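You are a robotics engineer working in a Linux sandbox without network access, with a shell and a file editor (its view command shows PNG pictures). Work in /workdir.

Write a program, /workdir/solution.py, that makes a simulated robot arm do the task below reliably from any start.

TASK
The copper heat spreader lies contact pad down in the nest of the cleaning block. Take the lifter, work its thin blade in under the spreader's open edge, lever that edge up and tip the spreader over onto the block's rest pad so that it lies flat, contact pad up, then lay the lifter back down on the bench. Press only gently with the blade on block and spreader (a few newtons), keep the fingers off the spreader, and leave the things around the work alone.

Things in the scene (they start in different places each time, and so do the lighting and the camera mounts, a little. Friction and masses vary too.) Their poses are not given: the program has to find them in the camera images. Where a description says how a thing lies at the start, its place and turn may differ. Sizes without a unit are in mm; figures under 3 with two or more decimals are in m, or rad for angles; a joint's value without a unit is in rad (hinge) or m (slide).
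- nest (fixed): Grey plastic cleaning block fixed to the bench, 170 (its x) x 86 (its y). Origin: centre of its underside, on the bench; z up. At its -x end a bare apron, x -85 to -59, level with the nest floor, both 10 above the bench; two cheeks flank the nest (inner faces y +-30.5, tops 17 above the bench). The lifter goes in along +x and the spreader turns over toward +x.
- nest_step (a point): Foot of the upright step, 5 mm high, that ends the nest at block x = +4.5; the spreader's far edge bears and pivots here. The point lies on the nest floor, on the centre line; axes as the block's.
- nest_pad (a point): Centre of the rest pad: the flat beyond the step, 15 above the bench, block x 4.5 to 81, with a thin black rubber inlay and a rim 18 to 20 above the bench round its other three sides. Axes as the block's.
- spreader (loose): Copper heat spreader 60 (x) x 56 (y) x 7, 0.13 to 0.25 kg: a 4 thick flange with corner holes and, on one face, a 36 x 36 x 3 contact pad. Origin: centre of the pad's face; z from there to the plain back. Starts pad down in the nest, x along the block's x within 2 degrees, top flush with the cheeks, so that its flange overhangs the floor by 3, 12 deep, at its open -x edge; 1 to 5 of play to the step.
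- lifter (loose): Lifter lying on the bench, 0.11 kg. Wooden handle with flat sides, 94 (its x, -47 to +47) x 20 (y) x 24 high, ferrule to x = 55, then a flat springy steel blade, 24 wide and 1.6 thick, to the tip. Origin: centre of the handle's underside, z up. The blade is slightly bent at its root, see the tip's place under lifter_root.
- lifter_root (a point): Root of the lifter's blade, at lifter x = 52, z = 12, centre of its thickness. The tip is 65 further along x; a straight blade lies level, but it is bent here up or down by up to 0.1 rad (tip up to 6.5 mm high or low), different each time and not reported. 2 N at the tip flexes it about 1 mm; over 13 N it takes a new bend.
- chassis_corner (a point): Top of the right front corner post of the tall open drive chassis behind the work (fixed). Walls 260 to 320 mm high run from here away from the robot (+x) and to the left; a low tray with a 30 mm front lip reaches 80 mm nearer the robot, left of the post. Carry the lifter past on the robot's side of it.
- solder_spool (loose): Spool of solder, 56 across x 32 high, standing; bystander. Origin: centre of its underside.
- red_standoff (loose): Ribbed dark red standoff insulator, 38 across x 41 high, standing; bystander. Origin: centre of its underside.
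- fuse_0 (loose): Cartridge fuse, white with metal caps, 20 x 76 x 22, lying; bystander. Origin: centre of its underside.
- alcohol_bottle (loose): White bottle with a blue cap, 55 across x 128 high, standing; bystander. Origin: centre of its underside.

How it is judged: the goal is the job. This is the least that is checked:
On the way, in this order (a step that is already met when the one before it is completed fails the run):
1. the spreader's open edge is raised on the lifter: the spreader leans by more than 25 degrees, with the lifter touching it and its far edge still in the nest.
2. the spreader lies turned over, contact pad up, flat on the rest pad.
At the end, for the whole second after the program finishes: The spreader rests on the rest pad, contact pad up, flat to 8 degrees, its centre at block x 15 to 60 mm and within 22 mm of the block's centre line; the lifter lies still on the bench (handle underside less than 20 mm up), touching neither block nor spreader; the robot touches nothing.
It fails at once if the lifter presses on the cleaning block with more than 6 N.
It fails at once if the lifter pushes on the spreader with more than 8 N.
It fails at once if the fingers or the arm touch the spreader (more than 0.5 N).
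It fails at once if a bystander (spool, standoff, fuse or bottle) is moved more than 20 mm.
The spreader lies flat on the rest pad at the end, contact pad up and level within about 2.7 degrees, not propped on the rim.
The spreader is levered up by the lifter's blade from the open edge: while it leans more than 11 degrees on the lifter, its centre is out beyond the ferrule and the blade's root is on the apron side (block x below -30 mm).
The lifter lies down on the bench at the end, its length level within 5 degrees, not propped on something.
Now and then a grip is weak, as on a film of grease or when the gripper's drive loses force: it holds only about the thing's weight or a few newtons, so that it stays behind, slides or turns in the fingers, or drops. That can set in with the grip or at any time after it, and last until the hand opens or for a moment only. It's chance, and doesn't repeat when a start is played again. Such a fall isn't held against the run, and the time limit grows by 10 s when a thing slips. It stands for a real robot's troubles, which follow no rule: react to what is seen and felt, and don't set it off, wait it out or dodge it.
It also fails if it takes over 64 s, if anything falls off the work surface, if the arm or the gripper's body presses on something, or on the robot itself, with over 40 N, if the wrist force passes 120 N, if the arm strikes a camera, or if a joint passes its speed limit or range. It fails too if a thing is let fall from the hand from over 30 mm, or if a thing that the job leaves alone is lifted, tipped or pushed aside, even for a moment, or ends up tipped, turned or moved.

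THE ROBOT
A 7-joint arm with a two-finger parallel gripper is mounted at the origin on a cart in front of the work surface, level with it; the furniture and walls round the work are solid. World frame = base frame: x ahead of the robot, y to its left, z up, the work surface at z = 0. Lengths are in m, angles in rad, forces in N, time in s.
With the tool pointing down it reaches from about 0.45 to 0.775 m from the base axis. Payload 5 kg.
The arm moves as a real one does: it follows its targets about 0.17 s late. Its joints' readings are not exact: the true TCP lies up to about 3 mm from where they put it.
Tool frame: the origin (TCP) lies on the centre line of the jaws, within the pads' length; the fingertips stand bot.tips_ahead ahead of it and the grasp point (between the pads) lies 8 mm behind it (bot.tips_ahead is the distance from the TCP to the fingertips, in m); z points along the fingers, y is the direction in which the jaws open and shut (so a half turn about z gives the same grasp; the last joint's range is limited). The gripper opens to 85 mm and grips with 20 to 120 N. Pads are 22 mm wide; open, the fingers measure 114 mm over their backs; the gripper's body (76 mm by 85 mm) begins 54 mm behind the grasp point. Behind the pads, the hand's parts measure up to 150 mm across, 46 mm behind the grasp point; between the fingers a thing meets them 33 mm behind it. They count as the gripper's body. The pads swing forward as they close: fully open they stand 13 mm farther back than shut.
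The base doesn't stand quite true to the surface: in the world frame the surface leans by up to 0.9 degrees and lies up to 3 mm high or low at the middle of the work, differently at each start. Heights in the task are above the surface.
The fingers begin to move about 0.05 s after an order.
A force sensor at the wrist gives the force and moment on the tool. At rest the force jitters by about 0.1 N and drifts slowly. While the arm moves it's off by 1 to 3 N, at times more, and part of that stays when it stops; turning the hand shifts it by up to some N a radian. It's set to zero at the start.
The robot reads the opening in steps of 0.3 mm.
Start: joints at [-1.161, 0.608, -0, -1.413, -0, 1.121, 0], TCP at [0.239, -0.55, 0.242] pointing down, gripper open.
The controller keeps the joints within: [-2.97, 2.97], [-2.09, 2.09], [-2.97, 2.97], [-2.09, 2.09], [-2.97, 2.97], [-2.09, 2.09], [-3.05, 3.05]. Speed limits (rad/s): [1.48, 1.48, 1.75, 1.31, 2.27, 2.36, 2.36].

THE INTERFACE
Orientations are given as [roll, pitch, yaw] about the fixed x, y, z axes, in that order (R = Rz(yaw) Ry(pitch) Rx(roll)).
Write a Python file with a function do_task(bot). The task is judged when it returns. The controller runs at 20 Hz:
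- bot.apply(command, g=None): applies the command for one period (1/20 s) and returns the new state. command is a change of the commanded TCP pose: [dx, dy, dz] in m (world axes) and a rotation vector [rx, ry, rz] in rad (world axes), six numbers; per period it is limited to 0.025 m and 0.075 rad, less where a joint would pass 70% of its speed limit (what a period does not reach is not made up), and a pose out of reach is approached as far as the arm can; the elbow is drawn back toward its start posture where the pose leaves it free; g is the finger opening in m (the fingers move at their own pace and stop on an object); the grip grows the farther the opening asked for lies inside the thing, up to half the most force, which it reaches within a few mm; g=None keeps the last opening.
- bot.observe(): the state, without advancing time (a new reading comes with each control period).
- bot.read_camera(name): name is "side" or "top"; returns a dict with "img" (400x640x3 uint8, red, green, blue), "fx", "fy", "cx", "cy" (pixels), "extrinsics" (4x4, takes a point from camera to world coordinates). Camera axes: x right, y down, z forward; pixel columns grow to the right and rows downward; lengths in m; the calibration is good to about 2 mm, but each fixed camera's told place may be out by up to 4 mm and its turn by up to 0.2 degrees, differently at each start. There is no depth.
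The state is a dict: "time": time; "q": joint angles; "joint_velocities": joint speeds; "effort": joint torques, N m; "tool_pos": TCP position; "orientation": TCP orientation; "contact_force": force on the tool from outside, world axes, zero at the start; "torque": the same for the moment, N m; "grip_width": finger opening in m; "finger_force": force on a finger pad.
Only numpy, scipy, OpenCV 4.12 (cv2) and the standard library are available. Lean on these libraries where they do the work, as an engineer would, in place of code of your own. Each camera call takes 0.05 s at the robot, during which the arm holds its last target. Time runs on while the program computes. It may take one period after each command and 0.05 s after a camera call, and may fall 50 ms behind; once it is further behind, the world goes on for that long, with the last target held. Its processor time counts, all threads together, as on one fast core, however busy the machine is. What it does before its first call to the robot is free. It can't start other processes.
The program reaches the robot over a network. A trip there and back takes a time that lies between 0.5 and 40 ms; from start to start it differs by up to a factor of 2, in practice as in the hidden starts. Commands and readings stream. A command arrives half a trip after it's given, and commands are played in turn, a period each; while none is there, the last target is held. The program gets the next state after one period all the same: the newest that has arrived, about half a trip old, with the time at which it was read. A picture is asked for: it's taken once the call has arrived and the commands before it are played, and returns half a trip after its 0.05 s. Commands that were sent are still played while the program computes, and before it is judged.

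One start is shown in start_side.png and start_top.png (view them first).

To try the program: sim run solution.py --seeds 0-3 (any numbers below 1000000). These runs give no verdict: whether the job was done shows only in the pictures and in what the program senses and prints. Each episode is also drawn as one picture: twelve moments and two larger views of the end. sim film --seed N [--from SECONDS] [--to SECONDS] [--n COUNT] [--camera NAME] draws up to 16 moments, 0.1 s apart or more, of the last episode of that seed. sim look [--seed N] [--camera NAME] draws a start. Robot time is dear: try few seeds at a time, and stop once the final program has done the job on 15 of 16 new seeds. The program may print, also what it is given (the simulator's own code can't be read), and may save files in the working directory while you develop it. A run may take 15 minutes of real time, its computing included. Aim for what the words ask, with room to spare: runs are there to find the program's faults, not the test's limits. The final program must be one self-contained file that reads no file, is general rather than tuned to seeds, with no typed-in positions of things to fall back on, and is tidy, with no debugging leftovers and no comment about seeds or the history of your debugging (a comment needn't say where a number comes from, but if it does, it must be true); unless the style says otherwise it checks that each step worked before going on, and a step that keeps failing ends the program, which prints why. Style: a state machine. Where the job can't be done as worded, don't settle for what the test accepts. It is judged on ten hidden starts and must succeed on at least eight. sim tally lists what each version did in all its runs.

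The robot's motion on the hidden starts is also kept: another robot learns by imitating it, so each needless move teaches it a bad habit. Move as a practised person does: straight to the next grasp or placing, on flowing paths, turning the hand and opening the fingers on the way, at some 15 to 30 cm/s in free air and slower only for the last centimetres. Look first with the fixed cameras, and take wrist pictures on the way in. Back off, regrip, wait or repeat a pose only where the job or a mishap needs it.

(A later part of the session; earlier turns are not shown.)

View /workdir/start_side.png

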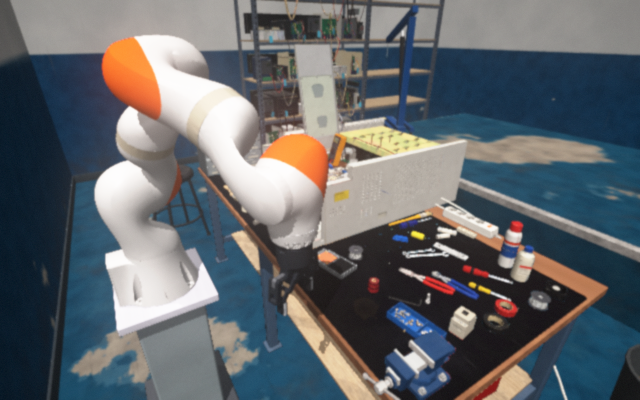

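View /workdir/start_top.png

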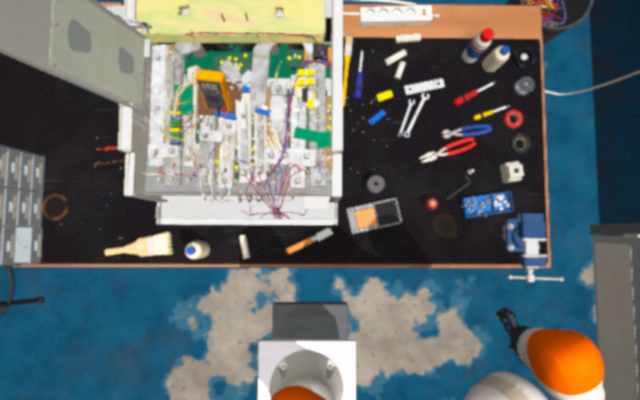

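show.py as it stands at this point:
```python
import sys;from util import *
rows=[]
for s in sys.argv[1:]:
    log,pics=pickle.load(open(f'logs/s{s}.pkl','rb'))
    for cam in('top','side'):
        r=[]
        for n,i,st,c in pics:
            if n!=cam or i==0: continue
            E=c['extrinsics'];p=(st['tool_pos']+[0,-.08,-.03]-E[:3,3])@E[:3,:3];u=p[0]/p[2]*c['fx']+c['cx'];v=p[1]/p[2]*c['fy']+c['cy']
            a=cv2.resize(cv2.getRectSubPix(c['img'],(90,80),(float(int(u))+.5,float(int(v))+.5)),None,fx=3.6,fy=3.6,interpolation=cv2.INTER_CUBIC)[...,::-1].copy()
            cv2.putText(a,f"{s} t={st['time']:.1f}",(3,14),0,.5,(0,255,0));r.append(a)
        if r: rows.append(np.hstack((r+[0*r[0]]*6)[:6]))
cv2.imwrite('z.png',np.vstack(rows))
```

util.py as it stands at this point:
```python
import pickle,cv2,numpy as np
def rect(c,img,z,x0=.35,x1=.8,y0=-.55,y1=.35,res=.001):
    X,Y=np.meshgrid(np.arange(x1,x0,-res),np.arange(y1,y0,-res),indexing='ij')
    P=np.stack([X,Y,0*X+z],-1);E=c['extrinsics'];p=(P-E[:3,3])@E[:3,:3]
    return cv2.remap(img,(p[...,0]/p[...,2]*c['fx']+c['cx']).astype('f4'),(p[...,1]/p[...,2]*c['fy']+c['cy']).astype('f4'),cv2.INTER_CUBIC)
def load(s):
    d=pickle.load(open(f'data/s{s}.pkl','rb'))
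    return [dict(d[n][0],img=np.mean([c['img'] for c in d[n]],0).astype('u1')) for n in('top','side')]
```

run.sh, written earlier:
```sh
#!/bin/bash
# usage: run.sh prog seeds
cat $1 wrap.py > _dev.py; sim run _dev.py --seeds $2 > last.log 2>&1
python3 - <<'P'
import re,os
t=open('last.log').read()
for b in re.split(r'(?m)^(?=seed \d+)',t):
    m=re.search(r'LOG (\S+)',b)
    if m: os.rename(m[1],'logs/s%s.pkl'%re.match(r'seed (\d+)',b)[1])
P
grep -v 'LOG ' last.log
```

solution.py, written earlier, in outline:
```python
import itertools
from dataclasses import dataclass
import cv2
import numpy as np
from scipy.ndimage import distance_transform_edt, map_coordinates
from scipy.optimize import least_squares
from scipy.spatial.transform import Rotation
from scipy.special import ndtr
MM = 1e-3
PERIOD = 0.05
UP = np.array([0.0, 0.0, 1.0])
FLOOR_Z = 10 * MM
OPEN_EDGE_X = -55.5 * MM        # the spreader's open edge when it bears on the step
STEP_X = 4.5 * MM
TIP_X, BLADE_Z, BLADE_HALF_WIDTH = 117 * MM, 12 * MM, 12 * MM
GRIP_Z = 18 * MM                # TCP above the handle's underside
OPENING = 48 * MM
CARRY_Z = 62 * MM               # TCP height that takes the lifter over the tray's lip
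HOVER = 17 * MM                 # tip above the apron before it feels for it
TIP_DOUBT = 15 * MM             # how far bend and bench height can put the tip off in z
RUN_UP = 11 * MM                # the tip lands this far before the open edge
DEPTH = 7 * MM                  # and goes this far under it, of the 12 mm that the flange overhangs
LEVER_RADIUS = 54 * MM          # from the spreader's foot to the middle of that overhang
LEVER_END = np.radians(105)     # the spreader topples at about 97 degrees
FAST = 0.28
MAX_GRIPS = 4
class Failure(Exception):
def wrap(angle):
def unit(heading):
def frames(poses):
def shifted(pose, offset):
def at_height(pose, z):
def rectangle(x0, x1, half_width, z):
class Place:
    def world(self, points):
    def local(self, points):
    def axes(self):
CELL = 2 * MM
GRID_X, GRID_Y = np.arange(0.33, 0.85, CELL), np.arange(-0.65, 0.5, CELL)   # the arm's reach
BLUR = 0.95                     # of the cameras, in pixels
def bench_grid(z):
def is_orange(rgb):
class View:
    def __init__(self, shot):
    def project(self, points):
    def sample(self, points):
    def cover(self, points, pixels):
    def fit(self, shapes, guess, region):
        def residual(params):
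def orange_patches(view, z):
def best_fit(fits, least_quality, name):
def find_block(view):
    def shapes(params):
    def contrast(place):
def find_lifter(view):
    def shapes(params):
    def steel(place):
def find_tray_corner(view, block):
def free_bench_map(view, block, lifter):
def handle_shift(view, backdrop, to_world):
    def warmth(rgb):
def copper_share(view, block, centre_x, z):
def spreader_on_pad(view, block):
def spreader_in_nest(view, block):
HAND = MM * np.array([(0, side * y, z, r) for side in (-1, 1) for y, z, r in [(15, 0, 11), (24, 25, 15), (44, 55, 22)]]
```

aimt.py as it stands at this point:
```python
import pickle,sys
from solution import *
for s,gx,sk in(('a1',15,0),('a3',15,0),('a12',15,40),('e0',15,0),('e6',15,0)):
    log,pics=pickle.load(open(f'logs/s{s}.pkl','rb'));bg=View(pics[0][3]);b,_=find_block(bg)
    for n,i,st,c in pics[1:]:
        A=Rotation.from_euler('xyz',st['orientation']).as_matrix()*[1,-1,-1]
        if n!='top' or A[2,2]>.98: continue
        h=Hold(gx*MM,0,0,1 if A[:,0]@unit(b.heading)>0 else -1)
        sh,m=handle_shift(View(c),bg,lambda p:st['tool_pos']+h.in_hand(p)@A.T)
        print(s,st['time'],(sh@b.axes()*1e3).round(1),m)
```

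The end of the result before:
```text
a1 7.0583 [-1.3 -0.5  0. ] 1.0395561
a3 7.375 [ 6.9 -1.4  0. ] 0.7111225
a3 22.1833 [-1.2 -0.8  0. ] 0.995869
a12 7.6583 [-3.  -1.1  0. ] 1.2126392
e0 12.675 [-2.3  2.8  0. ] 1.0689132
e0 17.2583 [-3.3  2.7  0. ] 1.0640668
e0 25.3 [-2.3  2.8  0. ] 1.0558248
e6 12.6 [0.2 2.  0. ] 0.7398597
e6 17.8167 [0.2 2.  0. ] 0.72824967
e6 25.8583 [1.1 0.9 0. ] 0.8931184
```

```bash
cd /workdir; ./run.sh solution.py 3,8,9,47,55,58 | grep -v drawn; python3 show.py 8 47 58
```

```text
seed 3: ran (26.12 s, 0.47 s of it while the program computed)
  peaks (forces smoothed over 0.04 s; joint_speed as a share of its limit): {'wrist_N': 17.66, 'joint_speed': 0.44}
  printed:
    4.5 s: the grip gave way while carrying
    DBG laid [452.4  20.7  34.1] [ 0.1 -0.6  2. ] 5.0917
    5.1 s: the lifter did not come down flat
    DBG shift [ 6.8 -1.5  0. ] 0.73 0.015 [26.  0.] play 4.5 14.1
    DBG rise 5.9 [-0.28  0.06  1.71] 17.0083
    DBG met -10.8 over -8.1
    DBG laid [ 566.1 -265.    18.7] [-4.7  1.  17.9] 23.575
    24.7 s: the spreader lies on the rest pad and the lifter on the bench
seed 8: ran (18.74 s, 0.39 s of it while the program computed)
  peaks (forces smoothed over 0.04 s; joint_speed as a share of its limit): {'wrist_N': 14.77, 'joint_speed': 0.48}
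  printed:
    DBG shift [2.2 0.3 0. ] 0.8 0.015 [26.  0.] play 1.5 7.6083
    DBG rise -2.0 [-0.39 -0.15  1.63] 9.5667
    DBG met -1.1 over -2.6
    DBG laid [474.9 -74.   18.9] [1.9 1.4 6.3] 16.1833
    17.3 s: the spreader lies on the rest pad and the lifter on the bench
seed 9: ran (18.41 s, 0.28 s of it while the program computed)
  peaks (forces smoothed over 0.04 s; joint_speed as a share of its limit): {'wrist_N': 27.55, 'joint_speed': 0.4}
  printed:
    DBG shift [0.5 5.1 0. ] 0.97 0.015 [26.  0.] play 2.0 7.7833
    DBG rise -7.3 [ 0.35 -0.3   1.68] 9.2917
    DBG met -1.8 over -3.3
    DBG laid [ 560.7 -205.7   18.8] [-5.5  3.4 29.6] 15.95
    17.1 s: the spreader lies on the rest pad and the lifter on the bench
seed 47: ran (20.33 s, 0.19 s of it while the program computed)
  peaks (forces smoothed over 0.04 s; joint_speed as a share of its limit): {'wrist_N': 23.36, 'joint_speed': 0.67}
  printed:
    DBG shift [-2.1  0.9  0. ] 0.86 -0.015 [30. 50.] play 1.5 8.45
    DBG rise -0.6 [ 0.19 -0.07  1.72] 10.5583
    DBG met 6.3 over -1.7
    DBG laid [ 488.  -159.6   18.9] [-4.5  3.6 24.6] 17.8667
    19.0 s: the spreader lies on the rest pad and the lifter on the bench
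seed 55: ran (18.58 s, 0.28 s of it while the program computed)
  peaks (forces smoothed over 0.04 s; joint_speed as a share of its limit): {'wrist_N': 14.31, 'joint_speed': 0.41}
  printed:
    DBG shift [ 3. -4.  0.] 0.76 0.015 [26.  0.] play 3.4 7.3417
    DBG rise -1.8 [-0.   -0.39  1.66] 9.4083
    DBG met -2.5 over -4.8
    DBG laid [ 581.7 -205.5   18.2] [-1.9  2.  14.4] 16.1167
    17.2 s: the spreader lies on the rest pad and the lifter on the bench
seed 58: stopped at 64.00 s: out of time (64.0 s, 0.43 s of it while the program computed)
  peaks (forces smoothed over 0.04 s; joint_speed as a share of its limit): {'wrist_N': 54.66, 'joint_speed': 0.53}
  printed:
    DBG shift [6. 3. 0.] 0.82 0.0 [30. 40.] play 1.5 8.4083
    DBG rise 9.8 [-0.26 -0.34  1.21] 11.675
    DBG met -11.6 over -5.9
    15.8 s: the spreader did not go over
    DBG laid [463.6 -31.5  16.9] [-1.3  1.2  8. ] 21.7667
    DBG shift [ 2. -0.  0.] 0.88 0.0 [30. 40.] play 1.5 30.4167
    DBG rise 8.3 [ 0.1  -0.14  1.87] 33.4333
    DBG met -11.6 over -5.9
    37.6 s: the spreader did not go over
    DBG laid [469.1 -51.1  18.1] [-9.3  1.7 46.3] 43.375
    DBG shift [ 2. -0.  0.] 0.85 0.0 [30. 40.] play 1.5 50.9417
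    DBG rise 8.3 [ 0.02 -0.4   1.26] 53.9
    DBG met -11.6 over -5.9
    58.0 s: the spreader did not go over
    DBG laid [468.  -51.1  18.2] [-11.1   1.7  54.8] 63.85
6 run
```

```bash
cd /workdir; cat > ins.py <<'E'
import sys;from util import *
im=np.full((200*((len(sys.argv))//2),1800,3),255,'u1')
for j,s in enumerate(sys.argv[1:]):
    log,pics=pickle.load(open(f'logs/s{s}.pkl','rb'))
    n=np.array([np.linalg.norm(c[:2]) for c,g,r in log]);k=[i for i in range(len(n)-3) if np.allclose(n[i:i+3],.0007,atol=3e-6)][0]
    u=np.r_[log[k+1][0][:2],0]/.0007;v=np.cross([0,0,1],u);L=log[k-25:k+65]
    X0,Y0=900*(j%2),200*(j//2)
    for d,sc,col in(([r['torque']@v for c,g,r in L],400,(0,0,255)),([r['contact_force'][2] for c,g,r in L],30,(255,0,0)),([-r['contact_force']@u for c,g,r in L],30,(0,160,0))):
        d=np.array(d);d-=d[:8].mean();cv2.polylines(im,[np.c_[X0+10*np.arange(len(d)),Y0+130-sc*d].astype('i4')],False,col,1,16)
    cv2.line(im,(X0+250,Y0),(X0+250,Y0+200),(0,0,0));cv2.line(im,(X0,Y0+130),(X0+890,Y0+130),(190,)*3);cv2.putText(im,s,(X0+5,Y0+20),0,.6,(0,0,0))
    e=k+np.argmax(~np.isclose(n[k:],.0007,atol=3e-6));cv2.line(im,(X0+250+10*(e-k),Y0),(X0+250+10*(e-k),Y0+200),(150,)*3)
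cv2.imwrite('z2.png',im)
E
python3 ins.py 3 8 9 47 55 58; python3 - <<'E'
import pickle,numpy as np
np.set_printoptions(precision=3,suppress=True,linewidth=200)
log,_=pickle.load(open('logs/s3.pkl','rb'))
for c,g,r in log:
    if 3.5<r['time']<5.6: print(round(r['time'],2),g,r['tool_pos']*1e3,r['contact_force'],r['torque'],r['grip_width'],round(r['finger_force'],1))
E
```

View /workdir/z2.png

View /workdir/z.png

```text
3.54 0.048 [452.267  20.654  27.288] [-1.14   0.069 -0.754] [-0.026  0.011 -0.003] 0.048015 0.0
3.59 0.048 [452.23   20.682  24.937] [-0.944 -0.252 -0.487] [-0.018  0.021  0.015] 0.048015 0.0
3.64 0.048 [452.211  20.703  23.083] [-0.711 -0.73  -0.648] [0.004 0.026 0.   ] 0.048015 0.0
3.69 0.048 [452.208  20.708  21.618] [-0.86  -0.415 -0.579] [-0.021  0.014  0.006] 0.048015 0.0
3.74 0.048 [452.203  20.719  20.478] [-0.763 -0.229 -0.283] [-0.02   0.022 -0.002] 0.048015 0.0
3.79 0.048 [452.206  20.722  19.63 ] [-0.614 -0.185 -0.549] [-0.03   0.02   0.015] 0.048015 0.0
3.84 0.048 [452.222  20.713  19.031] [-0.848 -0.331 -0.496] [-0.021  0.012  0.023] 0.048015 0.0
3.89 0.0 [452.218  20.705  18.625] [-0.869 -0.172 -0.521] [-0.01   0.021 -0.009] 0.048015 0.0
3.94 0.0 [452.221  20.708  18.367] [-0.93  -0.137 -0.501] [-0.021  0.015  0.   ] 0.043359 0.0
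3.99 0.0 [452.228  20.699  18.214] [-0.694 -0.3   -0.608] [ 0.004  0.035 -0.006] 0.036084000000000005 0.0
4.04 0.0 [452.224  20.687  18.122] [-0.697 -0.364 -0.353] [-0.001  0.006 -0.003] 0.028518 0.0
4.09 0.0 [452.215  20.697  18.071] [-1.91  -0.083 -0.   ] [-0.     0.125  0.016] 0.020952000000000002 0.1
4.14 0.0 [452.295  20.695  18.24 ] [-4.498 -0.305 15.168] [-0.037  0.827 -0.011] 0.018333000000000002 58.3
4.19 None [452.297  20.689  18.242] [-4.452 -0.133 16.666] [ 0.002  0.744 -0.013] 0.018333000000000002 58.4
4.24 None [452.286  20.757  18.245] [-4.162  0.484 15.273] [ 0.123  0.703 -0.002] 0.018333000000000002 58.3
4.29 None [452.283  20.694  18.288] [-0.071 -0.388 -1.243] [ 0.002 -0.07   0.007] 0.018333000000000002 59.5
4.34 None [452.215  20.663  18.538] [-0.884 -0.591 -2.133] [-0.016  0.016 -0.009] 0.018333000000000002 59.4
4.39 None [452.17   20.683  19.414] [-1.133 -0.586 -1.528] [-0.013  0.025  0.02 ] 0.019788 8.4
4.44 None [452.15   20.709  21.142] [-1.229 -0.485 -0.663] [-0.029  0.011  0.001] 0.019788 3.3
4.49 None [452.239  20.673  22.883] [-1.073 -0.191  1.195] [0.019 0.053 0.   ] 0.019788 2.9
4.54 None [452.363  20.668  23.086] [-1.267 -0.138  1.243] [0.009 0.04  0.018] 0.019788 2.7
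4.59 None [452.301  20.674  22.165] [-0.26  -0.622  0.115] [-0.034 -0.065 -0.012] 0.019788 2.7
4.64 None [452.253  20.666  21.317] [-0.763 -0.114 -0.374] [-0.038 -0.065 -0.003] 0.019788 2.7
4.69 None [452.181  20.668  20.996] [-0.499 -0.245 -0.637] [-0.004 -0.083  0.015] 0.019788 2.7
4.74 None [452.102  20.668  21.473] [-0.681 -0.264 -1.516] [-0.038 -0.025  0.008] 0.019788 2.4
4.79 None [452.079  20.669  22.946] [-0.724 -0.416 -1.608] [-0.015 -0.006 -0.006] 0.019788 2.2
4.84 None [452.075  20.646  25.596] [-1.229  0.105 -2.279] [ 0.006  0.066 -0.006] 0.019788 1.7
4.89 None [452.143  20.64   29.405] [-1.199  0.636 -1.648] [-0.003  0.069  0.008] 0.019788 1.5
4.94 None [452.442  20.651  34.147] [-1.794 -0.37  -1.27 ] [-0.008  0.041  0.006] 0.013677000000000002 0.0
4.99 None [453.039  20.645  39.272] [-1.661 -0.544 -0.181] [-0.018  0.039  0.012] 0.005529000000000001 0.0
5.04 None [453.822  20.64   43.259] [ 0.042 -0.449  1.835] [-0.009 -0.012 -0.005] 0.000291 0.0
5.09 None [454.194  20.64   44.352] [ 0.101 -0.616  2.009] [-0.01  -0.005  0.013] 0.0 0.0
5.14 0.048 [453.984  20.651  42.836] [-0.131 -0.464  0.925] [-0.018  0.003 -0.007] 0.0 0.0
5.19 0.048 [453.476  20.651  40.168] [-0.766 -0.307 -0.544] [-0.008  0.02  -0.009] 0.004656 0.0
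5.24 0.048 [453.015  20.662  37.928] [-0.624 -0.861 -0.636] [-0.021  0.033  0.005] 0.011931 0.0
5.29 0.048 [452.736  20.665  36.422] [-0.635 -0.351 -1.132] [-0.013  0.01  -0.01 ] 0.019497 0.0
5.34 0.048 [452.589  20.665  35.491] [-0.887 -0.382 -0.479] [-0.012  0.013  0.001] 0.027063000000000004 0.0
5.39 None [452.508  20.662  34.928] [-0.764 -0.454 -0.341] [-0.006  0.023  0.012] 0.034629 0.0
5.44 None [452.474  20.658  34.617] [-0.667 -0.504 -0.191] [0.001 0.019 0.001] 0.041904000000000004 0.0
5.49 None [452.449  20.653  34.534] [-0.561 -0.48  -0.707] [-0.003  0.003 -0.013] 0.047724 0.0
5.54 None [452.396  20.635  34.798] [-0.378 -0.526 -1.034] [-0.003  0.006  0.002] 0.048015 0.0
5.59 None [452.386  20.642  35.646] [-0.488 -0.396 -1.183] [-0.009  0.01   0.005] 0.048015 0.0
```

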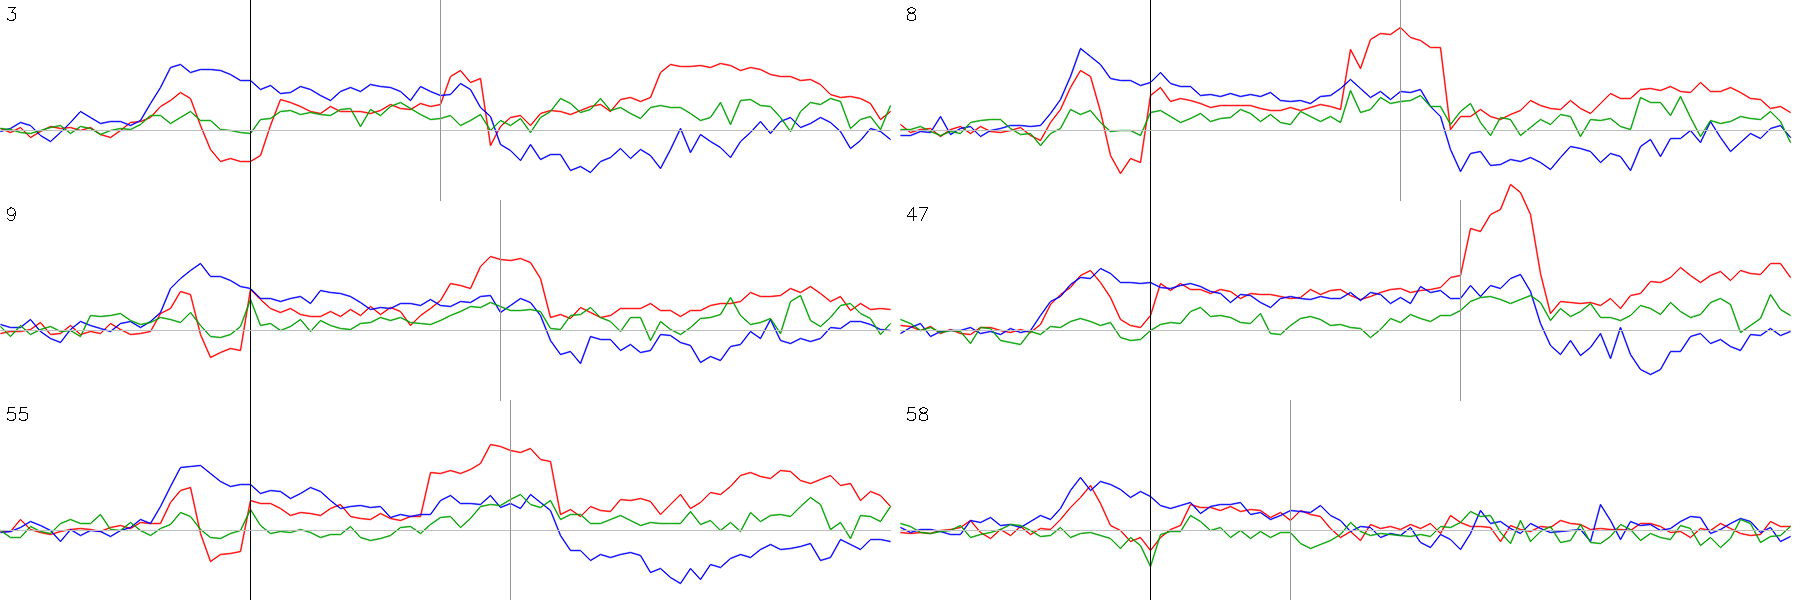

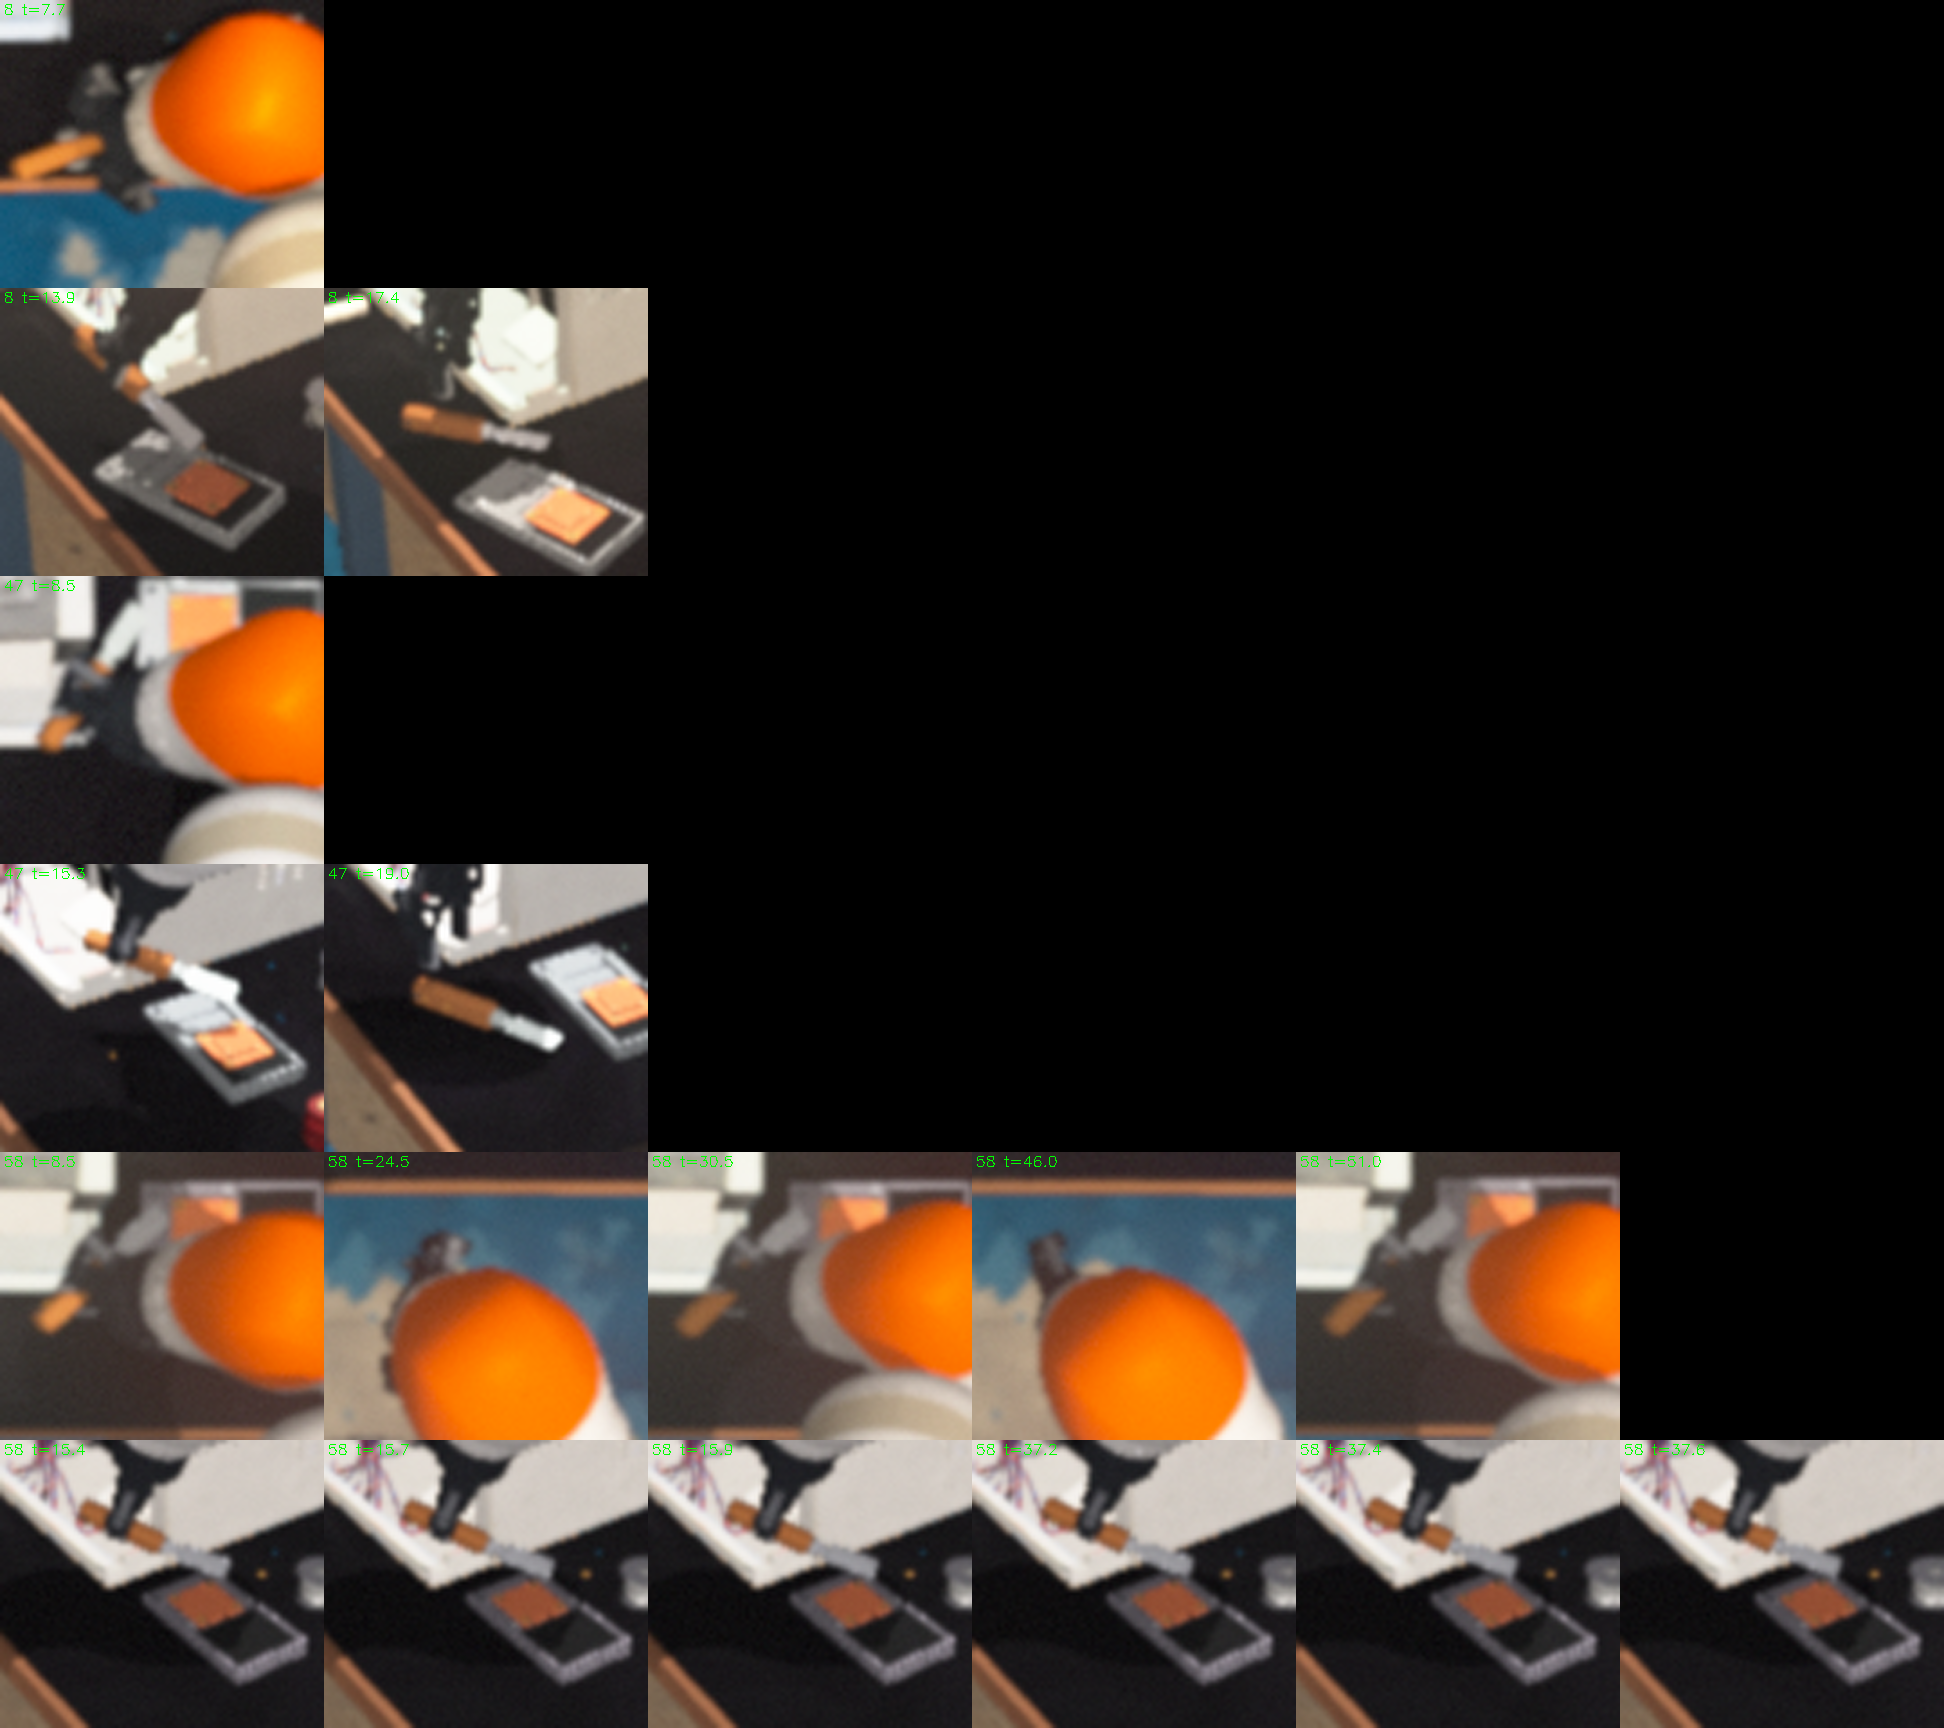

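```bash
cd /workdir; cat > ov.py <<'E'
import pickle,sys
from solution import *
o=[]
for s,gx in(('47',-15),('a12',15),('58',0)):
    log,pics=pickle.load(open(f'logs/s{s}.pkl','rb'));bg=View(pics[0][3]);b,pl=find_block(bg)
    n,i,st,c=pics[1];v=View(c)
    A=Rotation.from_euler('xyz',st['orientation']).as_matrix()*[1,-1,-1]
    h=Hold(gx*MM,0,0,1 if A[:,0]@unit(b.heading)>0 else -1);tw=lambda p:st['tool_pos']+h.in_hand(p)@A.T
    sh,m=handle_shift(v,bg,tw)
    u0=np.round(v.project(tw([30*MM,0,0]))-35).astype(int);K=9
    im=cv2.resize(c['img'][u0[1]:u0[1]+70,u0[0]:u0[0]+70,::-1],None,fx=K,fy=K,interpolation=cv2.INTER_CUBIC).copy()
    def dr(P,col):cv2.polylines(im,[cv2.convexHull(((v.project(P)-u0+.5)*K).astype('i4'))],True,col,1)
    dr(tw(np.vstack([rectangle(-47,47,10,z) for z in(2,22)]))+sh,(0,255,0));dr(tw(rectangle(52,117,12,12))+sh,(0,0,255))
    dr(b.world(rectangle(-85,85,43,10)),(255,0,0));dr(b.world(rectangle(-55.5,4.5,28,17)-[pl,0,0]),(255,0,0));o.append(im)
cv2.imwrite('z.png',np.hstack(o))
E
python3 ov.py
```

View /workdir/z.png

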